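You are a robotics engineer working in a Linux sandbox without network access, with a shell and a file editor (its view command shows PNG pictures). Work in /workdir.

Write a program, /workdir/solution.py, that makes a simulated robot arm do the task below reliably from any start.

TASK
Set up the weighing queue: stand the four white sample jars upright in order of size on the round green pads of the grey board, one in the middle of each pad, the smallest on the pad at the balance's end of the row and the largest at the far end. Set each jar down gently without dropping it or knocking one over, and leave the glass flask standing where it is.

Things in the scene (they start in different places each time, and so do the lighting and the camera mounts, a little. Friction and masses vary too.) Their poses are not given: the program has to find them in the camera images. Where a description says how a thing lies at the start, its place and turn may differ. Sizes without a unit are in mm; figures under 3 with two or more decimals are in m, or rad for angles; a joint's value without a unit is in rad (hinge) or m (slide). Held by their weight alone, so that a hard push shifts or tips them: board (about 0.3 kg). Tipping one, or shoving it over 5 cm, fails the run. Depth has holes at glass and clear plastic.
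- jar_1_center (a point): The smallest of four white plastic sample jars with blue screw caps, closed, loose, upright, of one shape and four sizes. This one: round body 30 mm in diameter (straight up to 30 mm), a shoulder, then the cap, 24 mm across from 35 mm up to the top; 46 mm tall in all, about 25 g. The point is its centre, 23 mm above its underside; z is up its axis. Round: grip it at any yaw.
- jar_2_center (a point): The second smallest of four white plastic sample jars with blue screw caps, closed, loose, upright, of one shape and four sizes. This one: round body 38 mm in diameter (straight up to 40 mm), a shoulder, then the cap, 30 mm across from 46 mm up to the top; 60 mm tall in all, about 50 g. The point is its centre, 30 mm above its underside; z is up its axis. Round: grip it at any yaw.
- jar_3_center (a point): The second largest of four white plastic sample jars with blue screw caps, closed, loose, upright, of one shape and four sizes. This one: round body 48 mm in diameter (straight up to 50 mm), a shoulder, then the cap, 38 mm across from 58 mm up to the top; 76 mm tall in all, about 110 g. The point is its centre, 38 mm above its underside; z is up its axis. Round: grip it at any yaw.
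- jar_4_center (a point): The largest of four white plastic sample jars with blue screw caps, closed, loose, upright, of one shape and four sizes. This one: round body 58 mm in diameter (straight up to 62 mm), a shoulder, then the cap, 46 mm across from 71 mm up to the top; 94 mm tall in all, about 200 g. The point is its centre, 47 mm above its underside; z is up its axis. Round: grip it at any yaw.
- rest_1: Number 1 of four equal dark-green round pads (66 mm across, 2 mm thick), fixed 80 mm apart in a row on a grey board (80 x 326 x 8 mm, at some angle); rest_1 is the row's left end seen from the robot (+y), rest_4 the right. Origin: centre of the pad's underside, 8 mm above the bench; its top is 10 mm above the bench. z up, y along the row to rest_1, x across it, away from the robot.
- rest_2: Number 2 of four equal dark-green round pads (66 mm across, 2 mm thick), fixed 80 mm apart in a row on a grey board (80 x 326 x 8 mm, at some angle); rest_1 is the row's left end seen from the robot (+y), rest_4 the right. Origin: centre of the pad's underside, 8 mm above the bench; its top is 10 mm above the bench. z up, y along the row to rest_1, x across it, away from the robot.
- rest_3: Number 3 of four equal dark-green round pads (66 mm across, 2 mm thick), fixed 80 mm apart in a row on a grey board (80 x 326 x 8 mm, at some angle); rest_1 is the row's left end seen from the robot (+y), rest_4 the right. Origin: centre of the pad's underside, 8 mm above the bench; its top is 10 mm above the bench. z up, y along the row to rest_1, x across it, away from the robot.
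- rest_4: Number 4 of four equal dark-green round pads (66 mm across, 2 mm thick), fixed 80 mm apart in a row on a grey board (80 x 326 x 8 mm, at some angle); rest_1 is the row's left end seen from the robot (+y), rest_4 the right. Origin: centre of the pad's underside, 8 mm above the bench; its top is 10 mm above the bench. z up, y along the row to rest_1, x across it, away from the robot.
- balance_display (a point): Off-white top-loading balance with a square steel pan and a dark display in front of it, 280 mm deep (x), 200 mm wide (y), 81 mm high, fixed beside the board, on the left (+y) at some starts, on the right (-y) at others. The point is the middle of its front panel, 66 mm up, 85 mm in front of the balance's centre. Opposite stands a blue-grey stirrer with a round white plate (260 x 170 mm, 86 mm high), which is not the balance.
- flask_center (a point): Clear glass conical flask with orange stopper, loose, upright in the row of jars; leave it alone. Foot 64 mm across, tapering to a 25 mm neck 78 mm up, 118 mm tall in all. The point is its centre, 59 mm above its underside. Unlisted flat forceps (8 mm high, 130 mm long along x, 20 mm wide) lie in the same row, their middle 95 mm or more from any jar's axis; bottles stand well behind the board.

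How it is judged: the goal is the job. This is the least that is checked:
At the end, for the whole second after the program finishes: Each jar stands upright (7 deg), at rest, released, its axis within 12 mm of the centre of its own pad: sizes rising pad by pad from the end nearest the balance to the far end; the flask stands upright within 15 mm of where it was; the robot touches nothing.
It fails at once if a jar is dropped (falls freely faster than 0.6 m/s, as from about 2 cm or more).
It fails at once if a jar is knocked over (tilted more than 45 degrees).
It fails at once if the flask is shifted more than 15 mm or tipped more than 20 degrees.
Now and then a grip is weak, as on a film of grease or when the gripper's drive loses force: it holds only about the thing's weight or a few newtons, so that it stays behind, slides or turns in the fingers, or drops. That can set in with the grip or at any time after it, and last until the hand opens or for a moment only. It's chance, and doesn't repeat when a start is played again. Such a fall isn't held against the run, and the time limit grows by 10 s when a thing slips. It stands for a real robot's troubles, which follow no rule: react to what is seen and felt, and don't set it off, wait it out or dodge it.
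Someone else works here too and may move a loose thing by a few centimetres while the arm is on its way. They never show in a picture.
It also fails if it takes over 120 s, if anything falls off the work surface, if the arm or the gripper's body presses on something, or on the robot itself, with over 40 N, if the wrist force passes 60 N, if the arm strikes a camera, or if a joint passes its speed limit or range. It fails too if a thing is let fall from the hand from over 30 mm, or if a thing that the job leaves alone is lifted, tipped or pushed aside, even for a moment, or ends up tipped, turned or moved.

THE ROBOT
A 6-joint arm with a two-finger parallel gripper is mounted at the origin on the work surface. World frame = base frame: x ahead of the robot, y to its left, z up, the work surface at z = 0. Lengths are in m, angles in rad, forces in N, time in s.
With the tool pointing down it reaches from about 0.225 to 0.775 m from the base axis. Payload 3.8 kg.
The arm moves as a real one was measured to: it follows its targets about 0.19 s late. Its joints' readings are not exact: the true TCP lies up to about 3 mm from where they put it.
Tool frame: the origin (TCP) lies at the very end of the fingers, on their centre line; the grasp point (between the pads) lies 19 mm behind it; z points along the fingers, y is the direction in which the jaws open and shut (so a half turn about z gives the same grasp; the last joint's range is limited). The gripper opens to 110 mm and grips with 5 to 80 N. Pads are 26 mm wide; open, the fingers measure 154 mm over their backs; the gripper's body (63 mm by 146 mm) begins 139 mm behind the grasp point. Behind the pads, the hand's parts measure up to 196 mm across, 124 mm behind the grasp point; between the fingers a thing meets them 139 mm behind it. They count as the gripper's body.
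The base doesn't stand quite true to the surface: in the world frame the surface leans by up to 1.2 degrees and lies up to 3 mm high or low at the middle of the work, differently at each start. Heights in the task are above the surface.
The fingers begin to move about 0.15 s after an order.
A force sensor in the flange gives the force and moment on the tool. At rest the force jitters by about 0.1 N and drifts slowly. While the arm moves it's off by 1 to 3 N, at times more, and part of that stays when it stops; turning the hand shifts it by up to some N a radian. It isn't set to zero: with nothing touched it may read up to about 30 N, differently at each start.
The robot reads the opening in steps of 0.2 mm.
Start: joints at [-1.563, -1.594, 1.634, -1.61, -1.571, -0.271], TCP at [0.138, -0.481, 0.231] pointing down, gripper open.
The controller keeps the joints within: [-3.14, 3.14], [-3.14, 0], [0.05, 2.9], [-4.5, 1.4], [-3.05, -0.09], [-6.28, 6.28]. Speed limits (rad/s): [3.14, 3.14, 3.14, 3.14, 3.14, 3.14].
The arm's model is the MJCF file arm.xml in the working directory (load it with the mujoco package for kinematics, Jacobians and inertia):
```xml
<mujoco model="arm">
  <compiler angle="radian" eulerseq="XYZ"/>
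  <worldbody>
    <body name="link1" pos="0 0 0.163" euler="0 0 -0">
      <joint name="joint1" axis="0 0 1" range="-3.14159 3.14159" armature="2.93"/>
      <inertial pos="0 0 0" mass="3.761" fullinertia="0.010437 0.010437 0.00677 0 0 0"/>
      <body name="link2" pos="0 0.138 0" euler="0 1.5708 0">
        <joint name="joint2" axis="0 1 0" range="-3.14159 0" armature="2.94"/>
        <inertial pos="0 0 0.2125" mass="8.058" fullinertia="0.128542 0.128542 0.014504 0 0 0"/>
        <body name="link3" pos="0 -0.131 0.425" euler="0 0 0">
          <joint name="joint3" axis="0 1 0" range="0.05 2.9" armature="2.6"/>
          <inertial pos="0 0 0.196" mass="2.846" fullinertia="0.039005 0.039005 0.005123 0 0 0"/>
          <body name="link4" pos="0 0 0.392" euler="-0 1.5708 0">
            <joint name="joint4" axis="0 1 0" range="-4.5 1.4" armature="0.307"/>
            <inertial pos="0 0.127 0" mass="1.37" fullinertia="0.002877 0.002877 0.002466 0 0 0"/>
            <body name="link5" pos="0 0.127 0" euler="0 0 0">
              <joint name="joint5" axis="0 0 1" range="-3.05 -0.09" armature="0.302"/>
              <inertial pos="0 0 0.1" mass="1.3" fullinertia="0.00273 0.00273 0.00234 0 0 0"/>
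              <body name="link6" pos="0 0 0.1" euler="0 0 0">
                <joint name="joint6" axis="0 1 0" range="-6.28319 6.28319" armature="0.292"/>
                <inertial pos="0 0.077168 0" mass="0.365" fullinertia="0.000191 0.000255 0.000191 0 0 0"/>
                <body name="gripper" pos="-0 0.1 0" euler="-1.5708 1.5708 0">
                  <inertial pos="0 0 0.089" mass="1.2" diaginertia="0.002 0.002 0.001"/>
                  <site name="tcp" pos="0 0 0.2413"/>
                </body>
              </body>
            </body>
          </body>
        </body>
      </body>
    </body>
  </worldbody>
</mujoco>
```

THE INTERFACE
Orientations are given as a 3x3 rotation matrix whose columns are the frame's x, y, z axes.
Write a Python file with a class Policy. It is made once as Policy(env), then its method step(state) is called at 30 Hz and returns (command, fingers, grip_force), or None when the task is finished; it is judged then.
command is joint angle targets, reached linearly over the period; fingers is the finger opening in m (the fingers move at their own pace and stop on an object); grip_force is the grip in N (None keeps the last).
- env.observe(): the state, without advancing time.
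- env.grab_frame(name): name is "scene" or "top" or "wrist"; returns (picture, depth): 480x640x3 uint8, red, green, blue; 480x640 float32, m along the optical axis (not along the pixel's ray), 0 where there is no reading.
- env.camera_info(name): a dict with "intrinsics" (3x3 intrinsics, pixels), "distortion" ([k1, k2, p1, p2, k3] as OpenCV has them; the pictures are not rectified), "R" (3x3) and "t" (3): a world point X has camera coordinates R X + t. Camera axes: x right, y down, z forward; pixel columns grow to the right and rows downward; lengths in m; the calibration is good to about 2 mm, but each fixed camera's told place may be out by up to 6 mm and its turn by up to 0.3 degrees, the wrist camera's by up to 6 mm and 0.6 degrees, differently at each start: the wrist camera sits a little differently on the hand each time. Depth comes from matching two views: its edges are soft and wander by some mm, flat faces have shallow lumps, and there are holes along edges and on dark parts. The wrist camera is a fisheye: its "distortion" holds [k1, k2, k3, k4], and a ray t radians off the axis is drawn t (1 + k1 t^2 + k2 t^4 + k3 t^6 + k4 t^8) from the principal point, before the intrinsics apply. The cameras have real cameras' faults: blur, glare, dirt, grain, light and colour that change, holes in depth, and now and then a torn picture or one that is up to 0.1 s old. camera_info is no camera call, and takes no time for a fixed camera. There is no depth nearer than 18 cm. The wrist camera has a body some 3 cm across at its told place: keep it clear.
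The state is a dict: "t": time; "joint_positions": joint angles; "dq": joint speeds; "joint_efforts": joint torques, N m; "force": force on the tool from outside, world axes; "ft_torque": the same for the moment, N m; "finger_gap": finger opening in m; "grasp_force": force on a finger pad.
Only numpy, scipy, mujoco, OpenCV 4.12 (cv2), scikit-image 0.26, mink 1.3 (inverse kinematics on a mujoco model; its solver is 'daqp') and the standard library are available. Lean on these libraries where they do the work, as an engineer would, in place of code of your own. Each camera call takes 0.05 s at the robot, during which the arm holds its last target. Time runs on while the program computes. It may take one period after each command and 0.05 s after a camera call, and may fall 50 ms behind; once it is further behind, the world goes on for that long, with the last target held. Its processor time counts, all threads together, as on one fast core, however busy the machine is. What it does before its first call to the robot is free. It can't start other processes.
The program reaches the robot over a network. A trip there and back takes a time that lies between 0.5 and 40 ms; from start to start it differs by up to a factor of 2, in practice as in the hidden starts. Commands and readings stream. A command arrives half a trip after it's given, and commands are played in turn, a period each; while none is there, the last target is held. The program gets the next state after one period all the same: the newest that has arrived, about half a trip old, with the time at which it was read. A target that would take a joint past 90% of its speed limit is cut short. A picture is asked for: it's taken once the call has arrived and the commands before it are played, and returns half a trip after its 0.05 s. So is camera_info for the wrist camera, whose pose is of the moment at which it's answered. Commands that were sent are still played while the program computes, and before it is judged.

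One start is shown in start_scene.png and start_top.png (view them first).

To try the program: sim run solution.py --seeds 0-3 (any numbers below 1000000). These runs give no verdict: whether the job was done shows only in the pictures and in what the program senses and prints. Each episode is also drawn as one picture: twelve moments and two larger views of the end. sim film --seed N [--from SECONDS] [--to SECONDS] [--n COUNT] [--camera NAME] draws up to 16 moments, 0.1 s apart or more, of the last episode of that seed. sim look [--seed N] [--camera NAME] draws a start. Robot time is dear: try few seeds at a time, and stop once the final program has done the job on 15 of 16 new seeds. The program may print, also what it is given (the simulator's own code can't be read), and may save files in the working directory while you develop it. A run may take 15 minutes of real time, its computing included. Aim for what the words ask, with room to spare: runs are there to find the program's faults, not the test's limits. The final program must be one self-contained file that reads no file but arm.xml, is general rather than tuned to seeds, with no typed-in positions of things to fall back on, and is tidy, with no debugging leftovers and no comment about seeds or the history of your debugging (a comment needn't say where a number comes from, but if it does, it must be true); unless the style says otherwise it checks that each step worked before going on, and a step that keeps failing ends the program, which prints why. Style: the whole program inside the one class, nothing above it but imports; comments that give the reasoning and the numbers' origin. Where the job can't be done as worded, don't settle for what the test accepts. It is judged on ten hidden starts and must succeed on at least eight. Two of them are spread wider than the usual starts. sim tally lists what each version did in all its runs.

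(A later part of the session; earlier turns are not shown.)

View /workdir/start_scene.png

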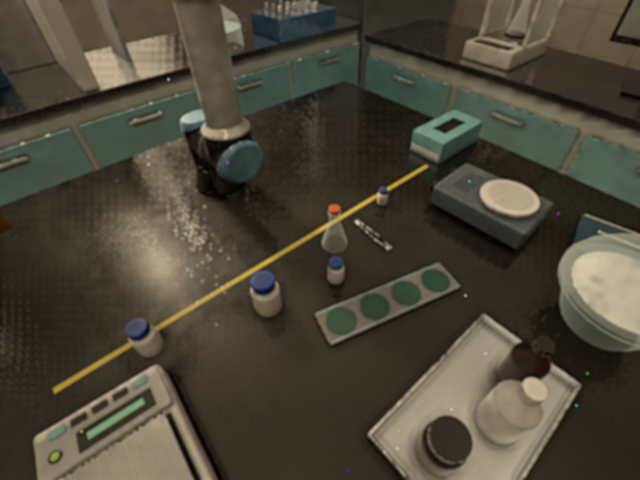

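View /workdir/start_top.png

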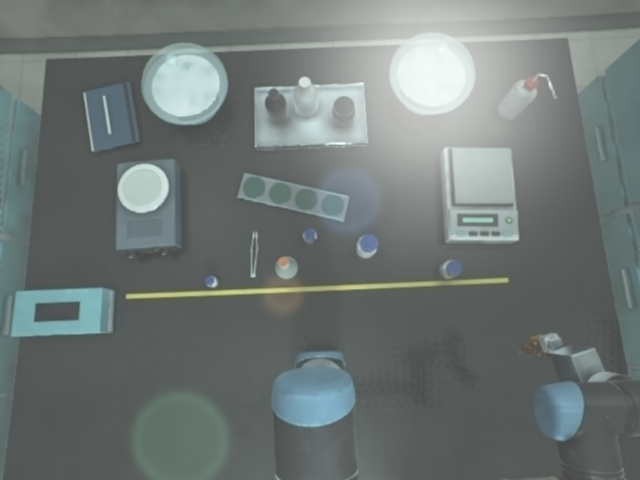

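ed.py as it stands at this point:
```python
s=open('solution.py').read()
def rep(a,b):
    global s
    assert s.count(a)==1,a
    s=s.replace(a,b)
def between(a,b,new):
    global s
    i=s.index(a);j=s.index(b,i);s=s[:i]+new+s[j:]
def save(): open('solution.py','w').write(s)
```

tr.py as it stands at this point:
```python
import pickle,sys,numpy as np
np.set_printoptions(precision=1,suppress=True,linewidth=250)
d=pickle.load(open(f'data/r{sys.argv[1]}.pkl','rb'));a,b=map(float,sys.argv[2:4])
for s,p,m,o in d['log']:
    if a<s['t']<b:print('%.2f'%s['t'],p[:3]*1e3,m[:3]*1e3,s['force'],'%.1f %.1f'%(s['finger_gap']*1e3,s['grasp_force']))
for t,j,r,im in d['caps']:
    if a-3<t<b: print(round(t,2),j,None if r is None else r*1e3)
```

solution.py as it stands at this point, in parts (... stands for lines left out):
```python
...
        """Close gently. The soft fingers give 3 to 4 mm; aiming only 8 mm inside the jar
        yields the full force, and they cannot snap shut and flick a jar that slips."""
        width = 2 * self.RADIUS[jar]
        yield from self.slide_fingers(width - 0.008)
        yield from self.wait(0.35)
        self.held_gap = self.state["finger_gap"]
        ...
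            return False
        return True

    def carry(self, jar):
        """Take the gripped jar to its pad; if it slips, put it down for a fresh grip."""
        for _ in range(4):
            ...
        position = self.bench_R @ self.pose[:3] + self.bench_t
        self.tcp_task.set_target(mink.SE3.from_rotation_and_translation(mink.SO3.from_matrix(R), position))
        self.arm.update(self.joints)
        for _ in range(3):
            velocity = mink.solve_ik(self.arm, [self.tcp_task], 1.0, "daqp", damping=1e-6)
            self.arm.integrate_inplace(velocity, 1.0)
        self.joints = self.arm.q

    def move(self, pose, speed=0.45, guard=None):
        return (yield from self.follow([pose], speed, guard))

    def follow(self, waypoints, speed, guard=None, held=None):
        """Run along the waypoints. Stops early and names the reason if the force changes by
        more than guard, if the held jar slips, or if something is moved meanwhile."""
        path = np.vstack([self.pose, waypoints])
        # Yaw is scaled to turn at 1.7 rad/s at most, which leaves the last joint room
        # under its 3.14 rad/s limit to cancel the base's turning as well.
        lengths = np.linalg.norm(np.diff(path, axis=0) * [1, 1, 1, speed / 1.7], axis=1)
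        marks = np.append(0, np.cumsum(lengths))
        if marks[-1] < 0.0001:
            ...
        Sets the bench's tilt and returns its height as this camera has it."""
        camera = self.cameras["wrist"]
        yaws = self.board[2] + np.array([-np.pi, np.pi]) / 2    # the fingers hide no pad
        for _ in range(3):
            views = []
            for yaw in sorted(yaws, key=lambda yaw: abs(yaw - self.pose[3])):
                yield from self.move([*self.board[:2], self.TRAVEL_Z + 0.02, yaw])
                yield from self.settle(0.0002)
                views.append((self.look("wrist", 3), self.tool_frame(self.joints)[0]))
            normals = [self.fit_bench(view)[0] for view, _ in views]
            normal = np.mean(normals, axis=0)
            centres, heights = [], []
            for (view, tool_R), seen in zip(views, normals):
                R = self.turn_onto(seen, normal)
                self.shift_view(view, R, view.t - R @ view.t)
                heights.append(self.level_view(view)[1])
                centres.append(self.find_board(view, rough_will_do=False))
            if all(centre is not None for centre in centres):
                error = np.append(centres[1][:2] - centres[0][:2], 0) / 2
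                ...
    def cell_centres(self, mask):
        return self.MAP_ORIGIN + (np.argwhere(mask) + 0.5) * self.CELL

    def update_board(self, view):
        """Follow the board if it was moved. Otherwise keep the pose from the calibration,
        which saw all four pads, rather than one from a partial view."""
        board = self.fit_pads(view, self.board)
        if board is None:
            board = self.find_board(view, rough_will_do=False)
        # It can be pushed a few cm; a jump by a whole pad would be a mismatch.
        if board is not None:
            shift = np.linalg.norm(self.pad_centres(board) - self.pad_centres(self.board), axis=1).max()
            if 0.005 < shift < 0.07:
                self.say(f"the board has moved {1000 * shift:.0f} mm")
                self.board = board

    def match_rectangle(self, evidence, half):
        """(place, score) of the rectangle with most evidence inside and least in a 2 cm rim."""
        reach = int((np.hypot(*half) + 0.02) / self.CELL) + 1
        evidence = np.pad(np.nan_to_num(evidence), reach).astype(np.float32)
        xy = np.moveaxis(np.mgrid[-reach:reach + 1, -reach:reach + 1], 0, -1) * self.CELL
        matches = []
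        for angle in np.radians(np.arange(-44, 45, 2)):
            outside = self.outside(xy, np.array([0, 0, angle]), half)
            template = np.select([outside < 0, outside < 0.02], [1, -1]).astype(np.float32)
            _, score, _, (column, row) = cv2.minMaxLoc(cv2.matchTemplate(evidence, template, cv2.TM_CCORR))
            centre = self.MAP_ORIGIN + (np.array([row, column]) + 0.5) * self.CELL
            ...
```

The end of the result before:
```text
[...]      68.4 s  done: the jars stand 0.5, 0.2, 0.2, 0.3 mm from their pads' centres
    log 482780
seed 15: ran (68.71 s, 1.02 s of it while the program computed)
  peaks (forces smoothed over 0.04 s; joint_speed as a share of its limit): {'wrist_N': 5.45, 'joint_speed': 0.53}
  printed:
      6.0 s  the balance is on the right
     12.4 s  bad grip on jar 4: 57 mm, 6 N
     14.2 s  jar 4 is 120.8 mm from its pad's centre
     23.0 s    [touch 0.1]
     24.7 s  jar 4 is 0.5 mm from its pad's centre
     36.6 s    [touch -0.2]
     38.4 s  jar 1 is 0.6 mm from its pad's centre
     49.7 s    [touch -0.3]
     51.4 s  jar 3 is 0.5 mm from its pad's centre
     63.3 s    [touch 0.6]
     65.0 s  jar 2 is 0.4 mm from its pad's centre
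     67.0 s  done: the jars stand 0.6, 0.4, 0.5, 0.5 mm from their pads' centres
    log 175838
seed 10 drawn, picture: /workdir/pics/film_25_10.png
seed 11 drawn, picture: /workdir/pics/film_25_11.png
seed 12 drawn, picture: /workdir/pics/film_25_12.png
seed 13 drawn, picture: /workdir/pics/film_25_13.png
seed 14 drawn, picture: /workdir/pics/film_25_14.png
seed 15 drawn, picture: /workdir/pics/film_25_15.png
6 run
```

```bash
cd /workdir; python - <<'E'
from ed import *
between("    def update_board(","    def match_rectangle(",'''    def update_board(self, view):
        """Follow the board if it was moved. Otherwise keep the pose from the calibration,
        which saw all four pads from straight above."""
        if self.moved_board(view) is not None:
            board = self.moved_board(self.look("wrist", 3))    # not just a torn picture?
            if board is not None:
                self.say("the board has been moved")
                self.board = board

    def moved_board(self, view):
        """The board's pose in a view if it differs by more than that view's error, else None."""
        board = self.fit_pads(view, self.board)
        if board is None:
            board = self.find_board(view, rough_will_do=False)
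        if board is None:
            return None
        shift = np.linalg.norm(self.pad_centres(board) - self.pad_centres(self.board), axis=1).mean()
        error = 0.002 + 0.03 * np.linalg.norm(view.t[:2] - self.board[:2])    # slanting views are worse
        # It can be pushed a few cm; a jump by a whole pad would be a mismatch.
        return board if error < shift < 0.06 else None

''')
between("        yield from self.slide_fingers(width - 0.008)","    def carry(",'''        for _ in range(3):
            yield from self.slide_fingers(width - 0.008)
            yield from self.wait(0.35)
            self.held_gap = self.state["finger_gap"]
            self.held_cap = self.cap_ray(jar)
            if abs(self.held_gap + 0.003 - width) > 0.004:
                self.say(f"missed jar {jar + 1}: the fingers are {1000 * self.held_gap:.0f} mm apart")
                break
            if not self.grip_is_weak():
                return True
            self.say(f"weak grip on jar {jar + 1} ({self.state['grasp_force']:.0f} N): letting go to grip anew")
            yield from self.release(jar)
        return False

''')
rep("TRIES = 5 ","TRIES = 6 ")
save()
E
sim film --seed 10 --from 40.4 --to 44.4 --n 12 --camera scene; cat solution.py | sed -n 1,300p
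```

```text
picture: /workdir/pics/part_0_10.png
from types import SimpleNamespace

import cv2
import mink
import mujoco
import numpy as np
from scipy import ndimage
from scipy.optimize import least_squares
from scipy.spatial.transform import Rotation
from skimage.graph import MCP_Geometric


class Policy:
    """Stands the four jars on the board's pads, smallest next to the balance.

    Things are found in depth, which glare does not spoil: each jar and the flask
    ends in a disc of known height and width. The fixed cameras give the overview;
    the wrist camera, calibrated by a half turn over the board, gives the accuracy.

    All geometry is in the bench frame: the world frame tilted and raised so that the
    bench is z = 0. A hand pose is (x, y, z, yaw) of the fingertips, pointing down;
    yaw is the direction in which the jaws open. Motions are generators that yield
    once per control period.
    """

    # Sizes from the task. Things 0..3 are the jars, smallest first; 4 is the flask.
    FLASK = 4
    HEIGHT = (0.046, 0.060, 0.076, 0.094, 0.118)
    CAP_RADIUS = (0.012, 0.015, 0.019, 0.023, 0.013)
    CAP_START = (0.035, 0.046, 0.058, 0.071)
    RADIUS = (0.015, 0.019, 0.024, 0.029)
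    # (radius, top) of stacked discs that enclose the flask's cone and neck.
    FLASK_DISCS = ((0.032, 0.026), (0.026, 0.052), (0.020, 0.078), (0.014, 0.118))
    BOARD_HALF = np.array([0.040, 0.163])
    FORCEPS_HALF = np.array([0.065, 0.010])
    PAD_OFFSETS = np.array([0.12, 0.04, -0.04, -0.12])
    PAD_RADIUS = 0.033
    PAD_TOP = 0.010

    # Fingertip height above a jar's underside: the pads meet the straight wall around
    # the centre of mass, and the tips stay above the board and the forceps (8 mm).
    GRIP_HEIGHT = (0.014, 0.016, 0.021, 0.028)
    GRIP_FORCE = 20.0      # ten times the heaviest jar's weight
    TRAVEL_Z = 0.150       # 3 cm above the flask, the tallest thing in the work area
    LOW_CARRY = 0.016      # a jar's underside clears the pads, yet has little way to fall
    HIGH_CARRY = 0.135     # clears the flask, where there is no way round
    CARRY_SPEED = 0.11     # with the 0.19 s lag, the hand stops within 2 cm of a slip
    PLACED = 0.006         # a jar further off its pad's centre is redone (task: 12 mm)
    TRIES = 6              # per jar
    PERIOD = 1 / 30

    # The mapped part of the bench: what the hand can reach, with a margin.
    MAP_ORIGIN = np.array([0.22, -0.72])
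    MAP_SHAPE = (140, 288)
    CELL = 0.005
    MIDDLE = np.array([0.5, 0.0, 0.0])    # middle of the arm's reach

    def __init__(self, env):
        self.env = env
        model = mujoco.MjModel.from_xml_path("arm.xml")
        self.arm = mink.Configuration(model)
        self.tcp_task = mink.FrameTask("tcp", "site", position_cost=1.0, orientation_cost=1.0)
        self.cameras = {name: self.make_camera(name) for name in ("top", "scene", "wrist")}
        self.bench_R, self.bench_t = np.eye(3), np.zeros(3)
        self.things = {}     # thing -> (x, y, height of its underside)
        self.board = None    # (x, y, angle)
        self.program = self.run()

    def step(self, state):
        self.state = state
        try:
            next(self.program)
        except StopIteration:
            return None
        except RuntimeError as error:
            self.say(f"giving up: {error}")
            return None
        return self.joints, self.opening, self.GRIP_FORCE

    def say(self, text):
        print(f"{self.state['t']:5.1f} s  {text}")

    # ------------------------------------------------------------------ the job

    def run(self):
        self.joints = np.array(self.state["joint_positions"])
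        self.opening = 0.11
        yield from self.get_bearings()
        tries = [0] * 4
        while True:
            if not self.misplaced():
                yield from self.overlook()
                if not self.misplaced():
                    break
            jar = self.next_jar(self.misplaced())
            tries[jar] += 1
            if tries[jar] > self.TRIES:
                raise RuntimeError(f"jar {jar + 1} is not on its pad after {self.TRIES} tries")
            yield from self.transfer(jar)
        errors = ", ".join(f"{1000 * self.pad_error(jar):.1f}" for jar in range(4))
        self.say(f"done: the jars stand {errors} mm from their pads' centres")

    def pad_of(self, jar):
        return self.pad_centres(self.board)[jar if self.balance_left else 3 - jar]

    def pad_error(self, jar):
        return np.linalg.norm(self.things[jar][:2] - self.pad_of(jar))

    def misplaced(self):
        return [jar for jar in range(4) if self.pad_error(jar) > self.PLACED]

    def next_jar(self, todo):
        """The jar with room at both ends of its trip; among equals, the shortest trip."""
        def merit(jar):
            room = min(self.pick_pose(jar)[2], self.place_pose(jar, self.pose[3])[1])
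            return min(room, 0.015) - 0.005 * self.pad_error(jar)
        return max(todo, key=merit)

    def transfer(self, jar):
        """One try at moving a jar to its pad. Ends with the hand empty and raised."""
        if (yield from self.reach(jar)):
            if (yield from self.grip(jar)):
                yield from self.carry(jar)
            yield from self.release(jar)
        yield from self.rise()
        if not (yield from self.spot(jar)):
            yield from self.overlook()
        self.say(f"jar {jar + 1} is {1000 * self.pad_error(jar):.1f} mm from its pad's centre")

    def reach(self, jar):
        """Bring the open fingers round the jar. Someone may move things meanwhile, so look
        from above, again just over the cap, and once more before closing."""
        for _ in range(4):
            pose, opening, room = self.pick_pose(jar)
            yield from self.rise()
            self.opening = opening
            yield from self.move([*pose[:2], self.TRAVEL_Z, pose[3]])
            if not (yield from self.spot(jar)) or jar not in self.misplaced():
                return False
            if self.aim_holds(jar, pose, room):
                if room < 0:
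                    raise RuntimeError(f"no room for the fingers round jar {jar + 1}")
                x, y, base = self.things[jar]
                yield from self.move([x, y, self.TRAVEL_Z, pose[3]])
                yield from self.move([x, y, base + self.HEIGHT[jar] + 0.015, pose[3]], speed=0.25)
                yield from self.survey()
                pose[:2] = x, y
            if self.aim_holds(jar, pose, room):
                pose[:2] = self.things[jar][:2]
                if (yield from self.move(pose, speed=0.10, guard=8.0)):
                    self.say(f"touched something on the way down to jar {jar + 1}")
                    return False
                yield from self.settle()
                cap = self.cap_ray(jar)
                # By colour the cap reads some 4 mm off; a pad is 13 mm to each side.
                if cap is None or np.linalg.norm(self.cap_offset(jar, cap)) < 0.010:
                    return True
            self.say(f"jar {jar + 1} or a neighbour is not where it was: aiming again")
        return False

    def aim_holds(self, jar, pose, room):
        """Whether the jar is still at a planned pick pose, with the room that was planned."""
        now = np.array([[*self.things[jar][:2], *pose[2:]]])
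        return (np.linalg.norm(now[0] - pose) < 0.008
                and self.clearance(now, self.opening, jar)[0] > min(room - 0.004, 0.010))

    def grip(self, jar):
        """Close gently. The soft fingers give 3 to 4 mm; aiming only 8 mm inside the jar
        yields the full force, and they cannot snap shut and flick a jar that slips."""
        width = 2 * self.RADIUS[jar]
        for _ in range(3):
            yield from self.slide_fingers(width - 0.008)
            yield from self.wait(0.35)
            self.held_gap = self.state["finger_gap"]
            self.held_cap = self.cap_ray(jar)
            if abs(self.held_gap + 0.003 - width) > 0.004:
                self.say(f"missed jar {jar + 1}: the fingers are {1000 * self.held_gap:.0f} mm apart")
                break
            if not self.grip_is_weak():
                return True
            self.say(f"weak grip on jar {jar + 1} ({self.state['grasp_force']:.0f} N): letting go to grip anew")
            yield from self.release(jar)
        return False

    def carry(self, jar):
        """Take the gripped jar to its pad; if it slips, put it down for a fresh grip."""
        for _ in range(4):
            path = self.plan_carry(jar)
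            trouble = yield from self.travel(jar, path)
            if trouble in ("slip", "force"):
                self.say(f"jar {jar + 1}: {trouble} on the way, putting it down")
                break
            yield from self.survey(held=jar)
            if not trouble and np.linalg.norm(self.pose[:2] - self.pad_of(jar)) < 0.002:
                yield from self.touch_down(self.PAD_TOP + self.GRIP_HEIGHT[jar])
                return
            self.say("something was moved: planning the way again")
        yield from self.put_down_nearby(jar, path)

    def travel(self, jar, path):
        """Lift, follow the path, and end just above the pad; returns the trouble, if any."""
        above_pad = [*path[-1, :2], self.GRIP_HEIGHT[jar] + self.LOW_CARRY, path[-1, 3]]
        for leg in (path[:1], path, [above_pad]):
            trouble = yield from self.follow(leg, self.CARRY_SPEED, guard=10.0, held=jar)
            if trouble:
                return trouble
            yield from self.settle(0.002)
        return self.check_load(jar)

    def put_down_nearby(self, jar, path):
        """Lower a badly held jar onto the nearest level spot of its path."""
        yield from self.settle(0.002)
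        if self.state["finger_gap"] < self.opening + 0.001 and self.state["grasp_force"] < 0.5:
            return    # it is no longer between the pads
        grip_z = self.GRIP_HEIGHT[jar]
        cap = self.cap_ray(jar)
        sag = 0.0 if cap is None or self.held_cap is None else self.sag(jar, cap)
        if self.pose[2] - grip_z - sag > 0.004:    # not yet down on the bench
            landing = path.copy()
            landing[:, 2] = grip_z
            good = self.level(path[:, :2], self.RADIUS[jar])
            good &= self.clearance(landing, self.release_opening(jar), jar) > 0.004
            good[[0, -1]] = True
            here = np.linalg.norm(path[:, :2] - self.pose[:2], axis=1).argmin()
            there = min(np.flatnonzero(good), key=lambda i: abs(i - here))
            if there != here:
                way = path[np.linspace(here, there, abs(there - here) + 1).round().astype(int)]
                yield from self.follow(way + [0, 0, max(sag, 0.0), 0], speed=0.10, guard=8.0)
        floor = self.support(self.pose[:2])
        above = floor + grip_z + max(sag, 0.0) + 0.008
        if self.pose[2] > above:
            yield from self.move([*self.pose[:2], above, self.pose[3]], speed=0.06, guard=6.0)
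        yield from self.touch_down(floor + grip_z)

    def touch_down(self, expected_z):
        """Creep down until the support pushes back. The contact is stiff (about 40 N/mm)
        and the arm lags, so 6 mm/s is what keeps the push under 10 N."""
        yield from self.settle()
        rest = self.state["force"][2]
        while self.pose[2] > expected_z - 0.004:
            if self.state["force"][2] - rest > 2.0:
                self.command([*self.pose[:2], self.measured_pose()[2] + 0.0002, self.pose[3]])
                break
            self.command(self.pose - [0, 0, 0.006 * self.PERIOD, 0])
            yield
        yield from self.wait(0.15)

    def release_opening(self, jar):
        return 2 * self.RADIUS[jar] + 0.018

    def release(self, jar):
        self.opening = self.state["finger_gap"]
        yield from self.slide_fingers(self.release_opening(jar))
        for _ in range(45):
            if self.state["finger_gap"] > self.opening - 0.003:
                return
            yield
        raise RuntimeError("the fingers do not open")

    def grip_is_weak(self):
        """A sound grip shows the full force, and the fingers stay where they stopped."""
        return (self.state["grasp_force"] < 0.9 * self.GRIP_FORCE
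                or abs(self.state["finger_gap"] - self.held_gap) > 0.002)

    def check_load(self, jar):
        """'slip' if the grip feels weak or the cap has moved in the wrist picture."""
        if self.grip_is_weak():
            return "slip"
        if self.held_cap is None:
            return None
        for _ in range(2):    # one torn picture is not a slip
            cap = self.cap_ray(jar)
            # 0.013 rad is about 2 pixels: 5 mm of sliding, or 3 mm sideways. A cap lost in
            # glare says nothing; a lost jar shows in the fingers.
            if cap is None or np.linalg.norm(cap - self.held_cap) < 0.013:
                return None
        return "slip"

    # ------------------------------------------------------------------ planning

    def obstacles(self, without):
        """Rows of (x, y, radius, top): upright discs that enclose everything in the way."""
        rows = []
        for thing, (x, y, base) in self.things.items():
            if thing == self.FLASK:
                rows += [(x, y, radius, base + top) for radius, top in self.FLASK_DISCS]
            elif thing != without:
                rows.append((x, y, self.RADIUS[thing], base + self.CAP_START[thing]))
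                rows.append((x, y, self.CAP_RADIUS[thing], base + self.HEIGHT[thing]))
        return np.vstack([rows, self.fixtures])

    def clearance(self, poses, opening, jar, discs=None):
        """Sideways room (at most 6 cm) round the fingers and the jar between them."""
        discs = self.obstacles(jar) if discs is None else discs
        low, high = poses[:, :2].min(0) - 0.16, poses[:, :2].max(0) + 0.16
        discs = discs[np.all((discs[:, :2] > low) & (discs[:, :2] < high), axis=1)]
        x, y, z, yaw = poses.T.astype(np.float32)[..., None]
        ox, oy, radius, top = discs.T.astype(np.float32)
        dx, dy = ox - x, oy - y
        # The hand widens upward, so each disc is nearest at its top (5 mm added for error).
```

View /workdir/pics/part_0_10.png

```bash
cd /workdir; python tr.py 278365 40.7 41.6; sed -n '300,$p' solution.py
```

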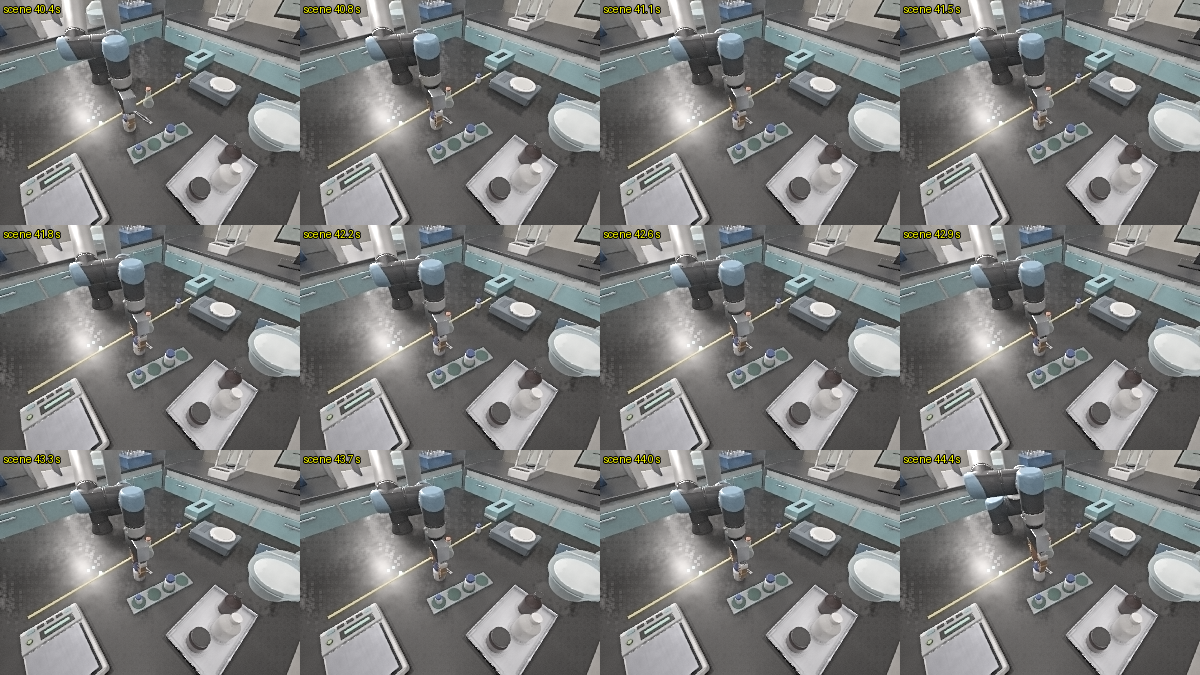

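```text
40.73 [511.9 -67.6  44. ] [502.4 -84.1  43.9] [ 2.8 14.3  6.1] 55.8 20.0
40.77 [514.  -64.6  44. ] [503.5 -81.8  43.9] [ 2.1 13.4  5.9] 55.8 20.0
40.80 [516.1 -61.6  44. ] [504.6 -79.5  43.8] [ 2.3 13.7  5.8] 55.8 20.0
40.83 [518.  -58.4  44. ] [506.  -77.1  43.8] [ 2.5 13.7  6.2] 55.8 20.0
40.87 [519.8 -55.3  44. ] [507.6 -74.6  43.9] [ 2.3 13.1  5.3] 55.8 20.0
40.90 [509.2 -71.9  43.8] [509.2 -71.9  43.8] [ 2.6 12.9  6.4] 55.6 15.4
40.93 [509.2 -71.9  43.8] [511.1 -69.2  43.8] [ 2.8 13.8  6.2] 55.8 13.0
40.97 [509.2 -71.9  43.8] [512.7 -66.6  43.9] [ 4.5 16.1  4.9] 55.2 20.0
41.00 [509.2 -71.9  43.8] [513.4 -65.5  43.9] [ 4.4 16.   5.5] 55.2 20.0
41.03 [513.  -66.   43.8] [513.  -66.   43.8] [ 2.8 14.5  5.5] 55.2 20.0
41.07 [513.  -66.   43.8] [512.3 -67.1  43.8] [ 2.6 13.7  5.7] 55.2 20.0
41.17 [513.  -66.   43.8] [511.5 -68.2  43.7] [ 2.3 13.5  5.6] 55.2 20.0
41.20 [513.  -66.   43.8] [511.7 -67.8  43.7] [ 2.5 13.3  5.2] 55.2 20.0
41.23 [513.  -66.   43.7] [512.  -67.4  43.7] [ 2.5 13.3  5.3] 55.2 20.0
41.27 [513.  -66.   43.6] [512.2 -67.1  43.7] [ 2.9 13.2  5.7] 55.2 20.0
41.30 [513.  -66.   43.6] [512.4 -66.8  43.7] [ 2.6 13.9  5.6] 55.2 20.0
41.33 [513.  -66.   43.5] [512.5 -66.5  43.7] [ 2.8 13.5  5.6] 55.2 20.0
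41.37 [513.  -66.   43.5] [512.6 -66.4  43.6] [ 2.5 13.4  5.1] 55.2 20.0
41.40 [513.  -66.   43.5] [512.7 -66.3  43.6] [ 2.3 13.5  5.3] 55.2 20.0
41.43 [513.  -66.   43.5] [512.7 -66.2  43.5] [ 2.9 13.4  5.4] 55.2 20.0
41.47 [513.  -66.   43.5] [512.8 -66.1  43.5] [ 2.6 13.4  5.4] 55.2 20.0
41.50 [513.  -66.   43.3] [512.8 -66.1  43.5] [ 2.7 13.2  5.5] 55.2 20.0
41.53 [513.  -66.   43.1] [512.8 -66.1  43.4] [ 2.5 13.4  5.7] 55.2 20.0
41.57 [513.  -66.   42.9] [512.8 -66.   43.4] [ 2.8 13.2  5.3] 55.2 20.0
37.86 3 [447.1   9.5 894.4]
38.26 3 [446.8   9.6 894.6]
38.89 3 [447.    9.4 894.5]
39.29 3 [446.9   9.4 894.5]
39.75 3 [446.9   9.6 894.5]
40.15 3 [446.9   9.7 894.5]
40.61 3 [445.1  10.3 895.4]
41.07 3 [431.8   9.9 901.9]
        # The hand widens upward, so each disc is nearest at its top (5 mm added for error).
        # Task: a finger is 22 mm thick and 26 mm wide at its 38 mm pad, 43 mm thick at 143 mm.
        up = top + 0.005 - z
        half_length = opening / 2 + 0.022 + 0.2 * np.clip(up - 0.038, 0, 0.105)
        half_width = 0.013 + 0.4 * np.clip(up - 0.110, 0, 0.048)
        along = np.abs(dx * np.cos(yaw) + dy * np.sin(yaw)) - half_length
        across = np.abs(dy * np.cos(yaw) - dx * np.sin(yaw)) - half_width
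        hand = np.where(up > 0, np.hypot(np.maximum(along, 0), np.maximum(across, 0)), 1)
        load = np.where(up > -self.GRIP_HEIGHT[jar], np.hypot(dx, dy) - self.RADIUS[jar], 1)
        return (np.minimum(hand, load) - radius).min(axis=1, initial=0.06)

    def yaw_options(self, xy, z):
        """Poses every 7.5 degrees; within +-180 degrees the last joint stays in range."""
        yaws = np.linspace(-np.pi, np.pi, 49)
        return np.column_stack([np.tile([*xy, z], (len(yaws), 1)), yaws])

    def pick_pose(self, jar):
        """(pose, opening, room) for gripping: roomy first, then wide open and little turning."""
        x, y, base = self.things[jar]
        poses = self.yaw_options((x, y), base + self.GRIP_HEIGHT[jar])
        turning = 0.002 * np.abs(poses[:, 3] - self.pose[3])
        turning += 0.004 * np.abs(np.sin(poses[:, 3] - self.board[2]))
        options = []
        for play in (0.036, 0.024, 0.014):
            opening = 2 * self.RADIUS[jar] + play
            room = self.clearance(poses, opening, jar)
            # The tips pass only a few mm over the board and forceps: rather keep off them.
            finger = (opening / 2 + 0.011) * np.column_stack([np.cos(poses[:, 3]), np.sin(poses[:, 3])])
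            over_flat = self.off_flat_things(poses[:, :2] + [finger, -finger]).min(axis=0) < 0.015
            merit = np.minimum(room, 0.025) + 0.6 * play - turning - 0.005 * over_flat
            best = merit.argmax()
            options.append((merit[best], poses[best], opening, room[best]))
        return max(options, key=lambda option: option[0])[1:]

    def place_pose(self, jar, from_yaw):
        """(pose, room) on the jar's pad, by preference with the jaws across the row."""
        poses = self.yaw_options(self.pad_of(jar), self.PAD_TOP + self.GRIP_HEIGHT[jar])
        room = self.clearance(poses, self.release_opening(jar), jar)
        merit = np.minimum(room, 0.025) - 0.002 * np.abs(poses[:, 3] - from_yaw)
        merit -= 0.004 * np.abs(np.sin(poses[:, 3] - self.board[2]))
        return poses[merit.argmax()], room[merit.argmax()]

    def plan_carry(self, jar):
        """Poses from here to above the pad. The way leads round things rather than over
        them, so that a jar that slips lands on its foot."""
        goal, room = self.place_pose(jar, self.pose[3])
        if room < 0:
            raise RuntimeError(f"no room on the pad of jar {jar + 1}")
        start = self.pose.copy()
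        start[2] = goal[2] = self.GRIP_HEIGHT[jar] + self.LOW_CARRY
        width = 2 * self.RADIUS[jar]

        # Shortest path on a grid of x, y and yaw, where tight places cost more.
        ends = np.array([start, goal])[:, [0, 1, 3]]
        pitch = np.array([0.0125, 0.0125, np.pi / 12])
        margin = np.array([0.15, 0.12, np.pi / 6])
        axes = [np.arange(a, b + step, step)
                for a, b, step in zip(ends.min(0) - margin, ends.max(0) + margin, pitch)]
        grid = np.stack(np.meshgrid(*axes, indexing="ij"), axis=-1)
        nodes = np.insert(grid, 2, start[2], axis=-1)
        discs = self.obstacles(jar)
        free = np.array([self.clearance(column.reshape(-1, 4), width, jar, discs).reshape(column.shape[:2])
                         for column in nodes.swapaxes(0, 1)]).swapaxes(0, 1)
        cost = 1 + (0.035 / np.maximum(free, 0.002)) ** 2
        cost += 2.0 * ~self.level(grid[..., :2], self.RADIUS[jar])
        reach = np.hypot(grid[..., 0], grid[..., 1])
        cost[(reach < 0.28) | (reach > 0.76)] += 1000    # inside the arm's 0.225..0.775 m
        first, last = (tuple(index) for index in np.round((ends - grid[0, 0, 0]) / pitch).astype(int))
        search = MCP_Geometric(cost, sampling=(1, 1, 1.5))
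        search.find_costs([first], [last])
        path = np.array([start, *(nodes[i] for i in search.traceback(last)[1:-1]), goal])
        padded = np.pad(path, ((6, 6), (0, 0)), mode="reflect", reflect_type="odd")
        path = ndimage.gaussian_filter1d(padded, 1.5, axis=0, radius=6)[6:-6]

        free = self.clearance(path, width, jar, discs)
        if free.min() < min(0.010, free[0] - 0.002, free[-1] - 0.002):
            self.say(f"no low way for jar {jar + 1}: lifting it over")
            start[2] = goal[2] = self.GRIP_HEIGHT[jar] + self.HIGH_CARRY
            path = np.linspace(start, goal, 40)
        return path

    def pad_centres(self, board):
        return board[:2] + np.outer(self.PAD_OFFSETS, [-np.sin(board[2]), np.cos(board[2])])

    @staticmethod
    def outside(xy, place, half):
        """How far points are outside a rectangle at place = (x, y, angle); negative inside."""
        c, s = np.cos(place[2]), np.sin(place[2])
        return (np.abs((xy - place[:2]) @ np.array([[c, -s], [s, c]])) - half).max(axis=-1)

    def support(self, xy):
        return self.PAD_TOP if self.outside(xy, self.board, self.BOARD_HALF) < 0 else 0.0

    def off_flat_things(self, xy):
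        """Distance from the board or the forceps, whichever is nearer."""
        return np.minimum(self.outside(xy, self.board, self.BOARD_HALF),
                          self.outside(xy, self.forceps, self.FORCEPS_HALF))

    def level(self, xy, radius):
        """Whether a jar's foot would stand wholly on the bare bench or wholly on the board."""
        on_board = self.outside(xy, self.board, self.BOARD_HALF) < -radius
        return on_board | (self.off_flat_things(xy) > radius + 0.006)

    # ------------------------------------------------------------------ motion

    def tool_frame(self, joints):
        """The tool's rotation and position in the bench frame."""
        self.arm.update(joints)
        frame = self.arm.get_transform_frame_to_world("tcp", "site")
        return (self.bench_R.T @ frame.rotation().as_matrix(),
                self.bench_R.T @ (frame.translation() - self.bench_t))

    def measured_pose(self):
        R, position = self.tool_frame(self.state["joint_positions"])
        return np.append(position, np.arctan2(R[1, 1], R[0, 1]))

    def command(self, pose):
        self.pose = np.array(pose, dtype=float)
        c, s = np.cos(pose[3]), np.sin(pose[3])
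        R = self.bench_R @ np.array([[-s, c, 0], [c, s, 0], [0, 0, -1]])
        position = self.bench_R @ self.pose[:3] + self.bench_t
        self.tcp_task.set_target(mink.SE3.from_rotation_and_translation(mink.SO3.from_matrix(R), position))
        self.arm.update(self.joints)
        for _ in range(3):
            velocity = mink.solve_ik(self.arm, [self.tcp_task], 1.0, "daqp", damping=1e-6)
            self.arm.integrate_inplace(velocity, 1.0)
        self.joints = self.arm.q

    def move(self, pose, speed=0.45, guard=None):
        return (yield from self.follow([pose], speed, guard))

    def follow(self, waypoints, speed, guard=None, held=None):
        """Run along the waypoints. Stops early and names the reason if the force changes by
        more than guard, if the held jar slips, or if something is moved meanwhile."""
        path = np.vstack([self.pose, waypoints])
        # Yaw is scaled to turn at 1.7 rad/s at most, which leaves the last joint room
        # under its 3.14 rad/s limit to cancel the base's turning as well.
        lengths = np.linalg.norm(np.diff(path, axis=0) * [1, 1, 1, speed / 1.7], axis=1)
        marks = np.append(0, np.cumsum(lengths))
        if marks[-1] < 0.0001:
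            return None
        # Constant speed, smoothed into ramps of 0.3 s at both ends.
        cruise = np.ones(int(np.ceil(marks[-1] / speed / self.PERIOD)))
        progress = np.cumsum(np.convolve(cruise, np.hanning(12)[1:-1]))
        rest = self.state["force"]
        for tick, distance in enumerate(progress * marks[-1] / progress[-1], 1):
            self.command([np.interp(distance, marks, column) for column in path.T])
            yield
            # The sensor's zero wanders with motion and turning; a collision is sudden.
            rest = rest + 0.04 * (self.state["force"] - rest)
            trouble = None
            if guard and np.linalg.norm(self.state["force"] - rest) > guard:
                trouble = "force"
            elif held is not None:
                if tick % 10 == 0 or self.grip_is_weak():
                    trouble = self.check_load(held)
                if tick % 20 == 0 and not trouble and self.update_things(self.look("scene"), held)[1]:
                    trouble = "moved"
            if trouble:
                yield from self.brake(back_off=trouble == "force")
                return trouble
        return None

    def brake(self, back_off):
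        """The arm trails its target, so send it to where it is now. It overshoots that by a
        few ticks; unless it has hit something it stays there, not to drag a jar back."""
        self.command(np.append(self.measured_pose()[:3], self.pose[3]))
        if not back_off:
            yield from self.wait(0.13)
            self.command(np.append(self.measured_pose()[:3], self.pose[3]))

    def rise(self):
        if self.pose[2] < self.TRAVEL_Z - 0.001:
            yield from self.move([*self.pose[:2], self.TRAVEL_Z, self.pose[3]], speed=0.25)
            yield from self.settle(0.010)

    def wait(self, seconds):
        for _ in range(round(seconds / self.PERIOD)):
            yield

    def settle(self, tolerance=0.0004):
        """Wait for the lagging arm to arrive (rad count as tenths of a metre)."""
        for _ in range(30):
            yield
            error = self.measured_pose() - self.pose
            if np.linalg.norm([*error[:3], 0.1 * np.sin(error[3])]) < tolerance:
                return

    def slide_fingers(self, opening):
        """Move the fingers at 6 cm/s, so that they neither strike nor flick a jar."""
        steps = int(abs(opening - self.opening) / (0.06 * self.PERIOD)) + 2
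        for self.opening in np.linspace(self.opening, opening, steps)[1:]:
            yield

    # ------------------------------------------------------------------ cameras

    def make_camera(self, name):
        """A camera's model; R and t place it in the world (the wrist camera: on the tool)."""
        info = self.env.camera_info(name)
        K, D = np.array(info["intrinsics"]), np.array(info["distortion"])
        pixels = np.stack(np.meshgrid(np.arange(640.0), np.arange(480.0)), axis=-1).reshape(-1, 1, 2)
        lens = cv2.fisheye if name == "wrist" else cv2
        rays = np.dstack([lens.undistortPoints(pixels, K, D).reshape(480, 640, 2), np.ones((480, 640))])
        R = np.array(info["R"]).T
        t = -R @ info["t"]
        if name == "wrist":
            self.arm.update(self.env.observe()["joint_positions"])
            mount = self.arm.get_transform_frame_to_world("tcp", "site").inverse()
            R, t = mount.rotation().as_matrix() @ R, mount.apply(t)
        return SimpleNamespace(K=K, D=D, lens=lens, rays=rays.astype(np.float32), R=R, t=t)

    def look(self, name, frames=1):
        """A picture with each pixel's point; the median of three frames drops a torn one."""
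        pictures, depths = zip(*(self.env.grab_frame(name) for _ in range(frames)))
        if frames > 1:
            pictures, depths = [np.median(pictures, axis=0)], [np.median(depths, axis=0)]
        camera = self.cameras[name]
        R, t = camera.R, camera.t
        if name == "wrist":
            tool_R, tool_t = self.tool_frame(self.env.observe()["joint_positions"])
            R, t = tool_R @ R, tool_R @ t + tool_t
        depth = np.where(depths[0] > 0, depths[0], np.float32("nan"))
        points = cv2.transform(camera.rays * depth[..., None], np.column_stack([R, t]))
        grey = cv2.cvtColor(pictures[0].astype(np.float32), cv2.COLOR_RGB2GRAY)
        return SimpleNamespace(name=name, grey=grey, points=points, R=R, t=t)

    def project(self, name, points):
        """Pixels of points given in a camera's own frame."""
        camera = self.cameras[name]
        pixels, _ = camera.lens.projectPoints(points.reshape(1, -1, 3), np.zeros(3), np.zeros(3), camera.K, camera.D)
        return pixels.reshape(*points.shape[:-1], 2).astype(np.float32)

    def fit_bench(self, view):
        """The bench's normal, and its height at MIDDLE, as a view has them."""
        points = view.points[::3, ::3].reshape(-1, 3) - self.MIDDLE
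        points = points[np.all(np.abs(points) < [0.25, 0.40, 0.03], axis=1)]
        if len(points) < 500:
            raise RuntimeError(f"the {view.name} camera does not see the bench")
        design = np.column_stack([points[:, :2], np.ones(len(points))])
        plane = np.zeros(3)
< truncated lines 273-364 >
...ights)
        raise RuntimeError("the wrist camera cannot make out the pads")

    # ------------------------------------------------------------------ perception

    def survey(self, held=None):
        """Come to rest and update the map; returns the things the wrist camera saw."""
        yield from self.settle()
        self.update_things(self.look("scene"), held)
        view = self.look("wrist")
        self.update_board(view)
        return self.update_things(view, held)[0]

    def spot(self, jar):
        """Measure the jar below the raised hand, stepping aside if a hole in depth hides it."""
        start = self.pose.copy()
        sideways = np.array([np.cos(start[3]), np.sin(start[3]), 0, 0])
        for offset in (0.0, 0.03, -0.03):
            yield from self.move(start + offset * sideways)
            if jar in (yield from self.survey()):
                return True
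        return False

    def overlook(self):
        """Find every jar and the flask afresh, from above the board and if need be the sides."""
        yield from self.rise()
        seen = set()
        for side in (0.0, 0.0, 0.25, -0.25):
            yield from self.move([self.board[0] - 0.10, self.board[1] + side, 0.22, np.pi / 2])
            seen |= yield from self.survey()
            for name in ("top", "scene"):
                seen |= self.update_things(self.look(name))[0]
            if len(seen) == 5:
                return
        names = ["the flask" if thing == self.FLASK else f"jar {thing + 1}" for thing in set(range(5)) - seen]
        raise RuntimeError(f"cannot find {' and '.join(names)} standing upright")

    def update_things(self, view, held=None):
        """Take over what a view shows; returns the things seen and whether one has moved."""
        hand = self.measured_pose()[:2]
        seen, moved = set(), False
        for thing, place in self.find_things(view).items():
            from_hand = np.linalg.norm(place[:2] - hand)
            if held is not None and (thing == held or from_hand < 0.04):
                continue    # a lifted jar could pass for the next size up
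            seen.add(thing)
            # Only a close wrist view is good to 1 mm; others count for changes beyond their error.
            changed = thing not in self.things or np.linalg.norm(place[:2] - self.things[thing][:2]) > 0.009
            if changed or (view.name == "wrist" and from_hand < 0.05):
                self.things[thing] = place
            moved |= changed
        return seen, moved

    def find_things(self, view):
        """Upright jars and the flask: free-standing discs of the right height and width."""
        x, y, z = cv2.split(view.points)
        # The bottles well behind the board are none of our business.
        raised = (z > 0.035) & (z < 0.135) & (x > self.MAP_ORIGIN[0]) & (x < self.board[0] + 0.14) & (np.abs(y) < 0.6)
        points = view.points[raised]
        found, misfits = {}, {}
        # The wrist camera resolves a cap well, so a partly hidden one can be refused.
        leeway = 0.15 if view.name == "wrist" else 0.27
        for thing, (height, radius) in enumerate(zip(self.HEIGHT, self.CAP_RADIUS)):
            for base in (0.0, self.PAD_TOP):
                top = height + base
                band = np.zeros(z.shape, np.uint8)
                band[raised] = np.abs(points[:, 2] - top) < 0.006
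                labels = cv2.connectedComponents(band)[1][raised]
                for label in np.flatnonzero(np.bincount(labels)[1:] >= 20) + 1:
                    disc = points[labels == label]
                    centre = disc[:, :2].mean(axis=0, dtype=float)
                    # A filled disc's standard deviation is half its radius in every direction.
                    spread = np.sqrt(np.abs(np.linalg.eigvalsh(np.cov(disc[:, :2].T))))
                    misfit = max(np.abs(2 * spread / radius - 1).max() / leeway,
                                 abs(np.median(disc[:, 2]) - top) / 0.004)
                    on_edge = abs(self.outside(centre, self.board, self.BOARD_HALF)) < radius
                    if misfit >= misfits.get(thing, 1.0) or not (on_edge or self.support(centre) == base):
                        continue
                    distance = np.linalg.norm(points[:, :2] - centre, axis=1)
                    taller = (distance < radius + 0.008) & (points[:, 2] > top + 0.009)
                    wider = (np.abs(distance - radius - 0.009) < 0.004) & (points[:, 2] > top - 0.009)
                    if np.count_nonzero(taller | wider) < 0.1 * len(disc):
                        found[thing], misfits[thing] = np.append(centre, base), misfit
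        return found

    def cells(self, points):
        """Flat map indices of the points that lie on the map, and which those are."""
        index = (points[:, :2] - self.MAP_ORIGIN) / self.CELL
        inside = np.all((index >= 0) & (index < self.MAP_SHAPE), axis=1)
        return np.ravel_multi_index(index[inside].astype(int).T, self.MAP_SHAPE), inside

    def mean_map(self, points, values):
        """The mean of the points' values in each map cell, NaN where there is none."""
        index, inside = self.cells(points)
        size = np.prod(self.MAP_SHAPE)
        count = np.bincount(index, minlength=size)
        total = np.bincount(index, values[inside], minlength=size)
        return (total / np.where(count > 0, count, np.nan)).reshape(self.MAP_SHAPE)

    def cell_centres(self, mask):
        return self.MAP_ORIGIN + (np.argwhere(mask) + 0.5) * self.CELL

    def update_board(self, view):
        """Follow the board if it was moved. Otherwise keep the pose from the calibration,
        which saw all four pads from straight above."""
        if self.moved_board(view) is not None:
            board = self.moved_board(self.look("wrist", 3))    # not just a torn picture?
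            if board is not None:
                self.say("the board has been moved")
                self.board = board

    def moved_board(self, view):
        """The board's pose in a view if it differs by more than that view's error, else None."""
        board = self.fit_pads(view, self.board)
        if board is None:
            board = self.find_board(view, rough_will_do=False)
        if board is None:
            return None
        shift = np.linalg.norm(self.pad_centres(board) - self.pad_centres(self.board), axis=1).mean()
        error = 0.002 + 0.03 * np.linalg.norm(view.t[:2] - self.board[:2])    # slanting views are worse
        # It can be pushed a few cm; a jump by a whole pad would be a mismatch.
        return board if error < shift < 0.06 else None

    def match_rectangle(self, evidence, half):
        """(place, score) of the rectangle with most evidence inside and least in a 2 cm rim."""
        reach = int((np.hypot(*half) + 0.02) / self.CELL) + 1
        evidence = np.pad(np.nan_to_num(evidence), reach).astype(np.float32)
        xy = np.moveaxis(np.mgrid[-reach:reach + 1, -reach:reach + 1], 0, -1) * self.CELL
        matches = []
        for angle in np.radians(np.arange(-44, 45, 2)):
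            outside = self.outside(xy, np.array([0, 0, angle]), half)
            template = np.select([outside < 0, outside < 0.02], [1, -1]).astype(np.float32)
            _, score, _, (column, row) = cv2.minMaxLoc(cv2.matchTemplate(evidence, template, cv2.TM_CCORR))
            centre = self.MAP_ORIGIN + (np.array([row, column]) + 0.5) * self.CELL
            matches.append((np.append(centre, angle), score / np.count_nonzero(template)))
        return max(matches, key=lambda match: match[1])

    def find_board(self, view, rough_will_do=True):
        """Match the board's outline to the 8..10 mm plateau in depth, then refine on the pads."""
        points = view.points[view.points[..., 2] < 0.016]
        evidence = np.clip((self.mean_map(points, points[:, 2]) - 0.0045) / 0.003, -1, 1)
        board, score = self.match_rectangle(evidence, self.BOARD_HALF)
        if score < 0.4:
            return None
        refined = self.fit_pads(view, board)
        return board if refined is None and rough_will_do else refined

    def find_forceps(self, views):
        """They hardly show in depth, but are a thin bright bar on the dark bench."""
        evidence = np.zeros(self.MAP_SHAPE)
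        for view in views:
            xy = view.points[..., :2]
            row = (view.points[..., 2] < 0.012) & (xy[..., 0] < self.board[0] + 0.05)
            row &= self.outside(xy, self.board, self.BOARD_HALF) > 0.01
            thin = cv2.morphologyEx(view.grey, cv2.MORPH_TOPHAT, np.ones((7, 7)))
            evidence += np.nan_to_num(self.mean_map(view.points[row], np.minimum(thin[row], 60)))
        return self.match_rectangle(evidence, self.FORCEPS_HALF)[0]

    def fit_pads(self, view, board):
        """Refine the board's pose on the dark-to-light rims of the pads; None if they don't fit."""
        angles = np.linspace(0, 2 * np.pi, 40, endpoint=False)
        directions = np.tile(np.column_stack([np.cos(angles), np.sin(angles)]), (4, 1))
        pads = np.repeat(np.arange(4), len(angles))
        radii = self.PAD_RADIUS + np.linspace(-0.008, 0.008, 33)
        heights = np.ascontiguousarray(view.points[..., 2])
        for _ in range(2):
            spokes = self.pad_centres(board)[pads, None] + directions[:, None] * radii[:, None]
            points = np.insert(spokes, 2, self.PAD_TOP, axis=-1)
            pixels = self.project(view.name, (points - view.t) @ view.R)
            profile = cv2.remap(view.grey, pixels, None, cv2.INTER_LINEAR)
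            visible = np.mean(cv2.remap(heights, pixels, None, cv2.INTER_NEAREST, borderValue=1) < 0.018, axis=1) > 0.85
            slope = ndimage.gaussian_filter1d(profile, 2, axis=1, order=1, mode="nearest")
            rims = spokes[np.arange(len(pads)), slope.argmax(axis=1)][visible]
            if len(rims) < 60:    # a pad and a half
                return None

            def residuals(guess):
                return np.linalg.norm(rims - self.pad_centres(guess)[pads[visible]], axis=1) - guess[3]

            fit = least_squares(residuals, [*board, self.PAD_RADIUS], loss="cauchy", f_scale=0.001, x_scale=0.01)
            board = fit.x[:3]
        good = np.mean(np.abs(fit.fun) < 0.0015) > 0.65 and abs(fit.x[3] - self.PAD_RADIUS) < 0.003
        return board if good else None

    def find_fixtures(self, views):
        """The outlines of whatever else is tall, such as the instruments, as in obstacles()."""
        points = np.vstack([view.points[view.points[..., 2] < 0.21] for view in views])
        for x, y, _ in self.things.values():
            points = points[np.hypot(points[:, 0] - x, points[:, 1] - y) > 0.04]
        height = np.nan_to_num(self.mean_map(points, points[:, 2]))
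        tall = ndimage.binary_opening(ndimage.binary_closing(height > 0.02), np.ones((3, 3)))
        outline = tall & ~ndimage.binary_erosion(tall)
        tops = ndimage.maximum_filter(height, 9)[outline]
        return np.column_stack([self.cell_centres(outline), np.full(len(tops), self.CELL), tops])

    def is_balance_left(self, view):
        """Compare the two instruments. By the task the balance has the larger footprint, the
        paler body, and a square top where the stirrer's is round: two of three decide."""
        chosen = (view.points[..., 2] > 0.04) & (view.points[..., 2] < 0.10)
        points = view.points[chosen]
        height = self.mean_map(points, points[:, 2])
        grey = self.mean_map(points, view.grey[chosen])
        labels, count = ndimage.label(ndimage.binary_opening(ndimage.binary_closing(height > 0), np.ones((9, 9))))
        blobs = sorted((labels == label for label in range(1, count + 1)), key=np.sum, reverse=True)[:2]
        blobs.sort(key=lambda blob: -self.cell_centres(blob)[:, 1].mean())
        sides = [np.sign(self.cell_centres(blob)[:, 1].mean() - self.board[1]) for blob in blobs]
        if sides != [1, -1]:
            raise RuntimeError("cannot find an instrument on each side of the board")
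        traits = []
        for blob in blobs:
            top = blob & (height > np.nanpercentile(height[blob], 85) - 0.007)
            top = ndimage.binary_opening(ndimage.binary_closing(top), np.ones((3, 3)))
            corners = np.argwhere(top).astype(np.float32)
            squareness = cv2.contourArea(cv2.convexHull(corners)) / np.prod(cv2.minAreaRect(corners)[1])
            traits.append((blob.sum(), np.nanmedian(grey[blob & ~top]), squareness))
        return np.greater(*traits).sum() >= 2

    def cap_ray(self, jar):
        """Direction from the wrist camera to the blue cap between the fingers, in the tool
        frame, or None. It goes by colour, as the cap may be too near for depth."""
        camera = self.cameras["wrist"]
        expected = np.array([0, 0, -self.cap_above_tips(jar)]) - camera.t
        u, v = self.project("wrist", expected @ camera.R)
        size = camera.K[0, 0] * self.CAP_RADIUS[jar] / np.linalg.norm(expected)    # radius, pixels
        half = int(size) + 22
        left, top = int(u) - half, int(v) - half
        patch = self.env.grab_frame("wrist")[0][top:top + 2 * half, left:left + 2 * half]
        red, green, blue = cv2.split(cv2.GaussianBlur(patch.astype(np.float32), (0, 0), 1.0))
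        blueness = (blue - np.maximum(red, green)) / (blue + green + 20)
        width = int(size) | 1
        mask = blueness > max(0.03, 0.55 * cv2.blur(blueness, (width, width)).max())
        # Opening with a disc half the cap's size removes its reflection in the fingers.
        mask = cv2.morphologyEx(mask.astype(np.uint8), cv2.MORPH_CLOSE, np.ones((3, 3)))
        mask = cv2.morphologyEx(mask, cv2.MORPH_OPEN, cv2.getStructuringElement(cv2.MORPH_ELLIPSE, (width, width)))
        contours, _ = cv2.findContours(mask, cv2.RETR_EXTERNAL, cv2.CHAIN_APPROX_NONE)
        if not contours:
            return None
        moments = cv2.moments(max(contours, key=cv2.contourArea))
        if not 0.55 < moments["m00"] / (np.pi * size ** 2) < 1.5:
            return None
        pixel = np.array([[[left + moments["m10"] / moments["m00"], top + moments["m01"] / moments["m00"]]]])
        ray = camera.R @ np.append(camera.lens.undistortPoints(pixel, camera.K, camera.D), 1)
        return ray / np.linalg.norm(ray)

    def cap_above_tips(self, jar):
        return (self.HEIGHT[jar] + self.CAP_START[jar]) / 2 - self.GRIP_HEIGHT[jar]

    def cap_offset(self, jar, ray):
        """Where the cap is across the tool's axis, given that the jar is at gripping height."""
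        origin = self.cameras["wrist"].t
        return (origin + ray * (-self.cap_above_tips(jar) - origin[2]) / ray[2])[:2]

    def sag(self, jar, ray):
        """How far the jar has slid down since it was gripped, given that it has not turned."""
        origin = self.cameras["wrist"].t
        across = self.cap_offset(jar, self.held_cap)[0] - origin[0]
        return origin[2] + ray[2] * across / ray[0] + self.cap_above_tips(jar)
```

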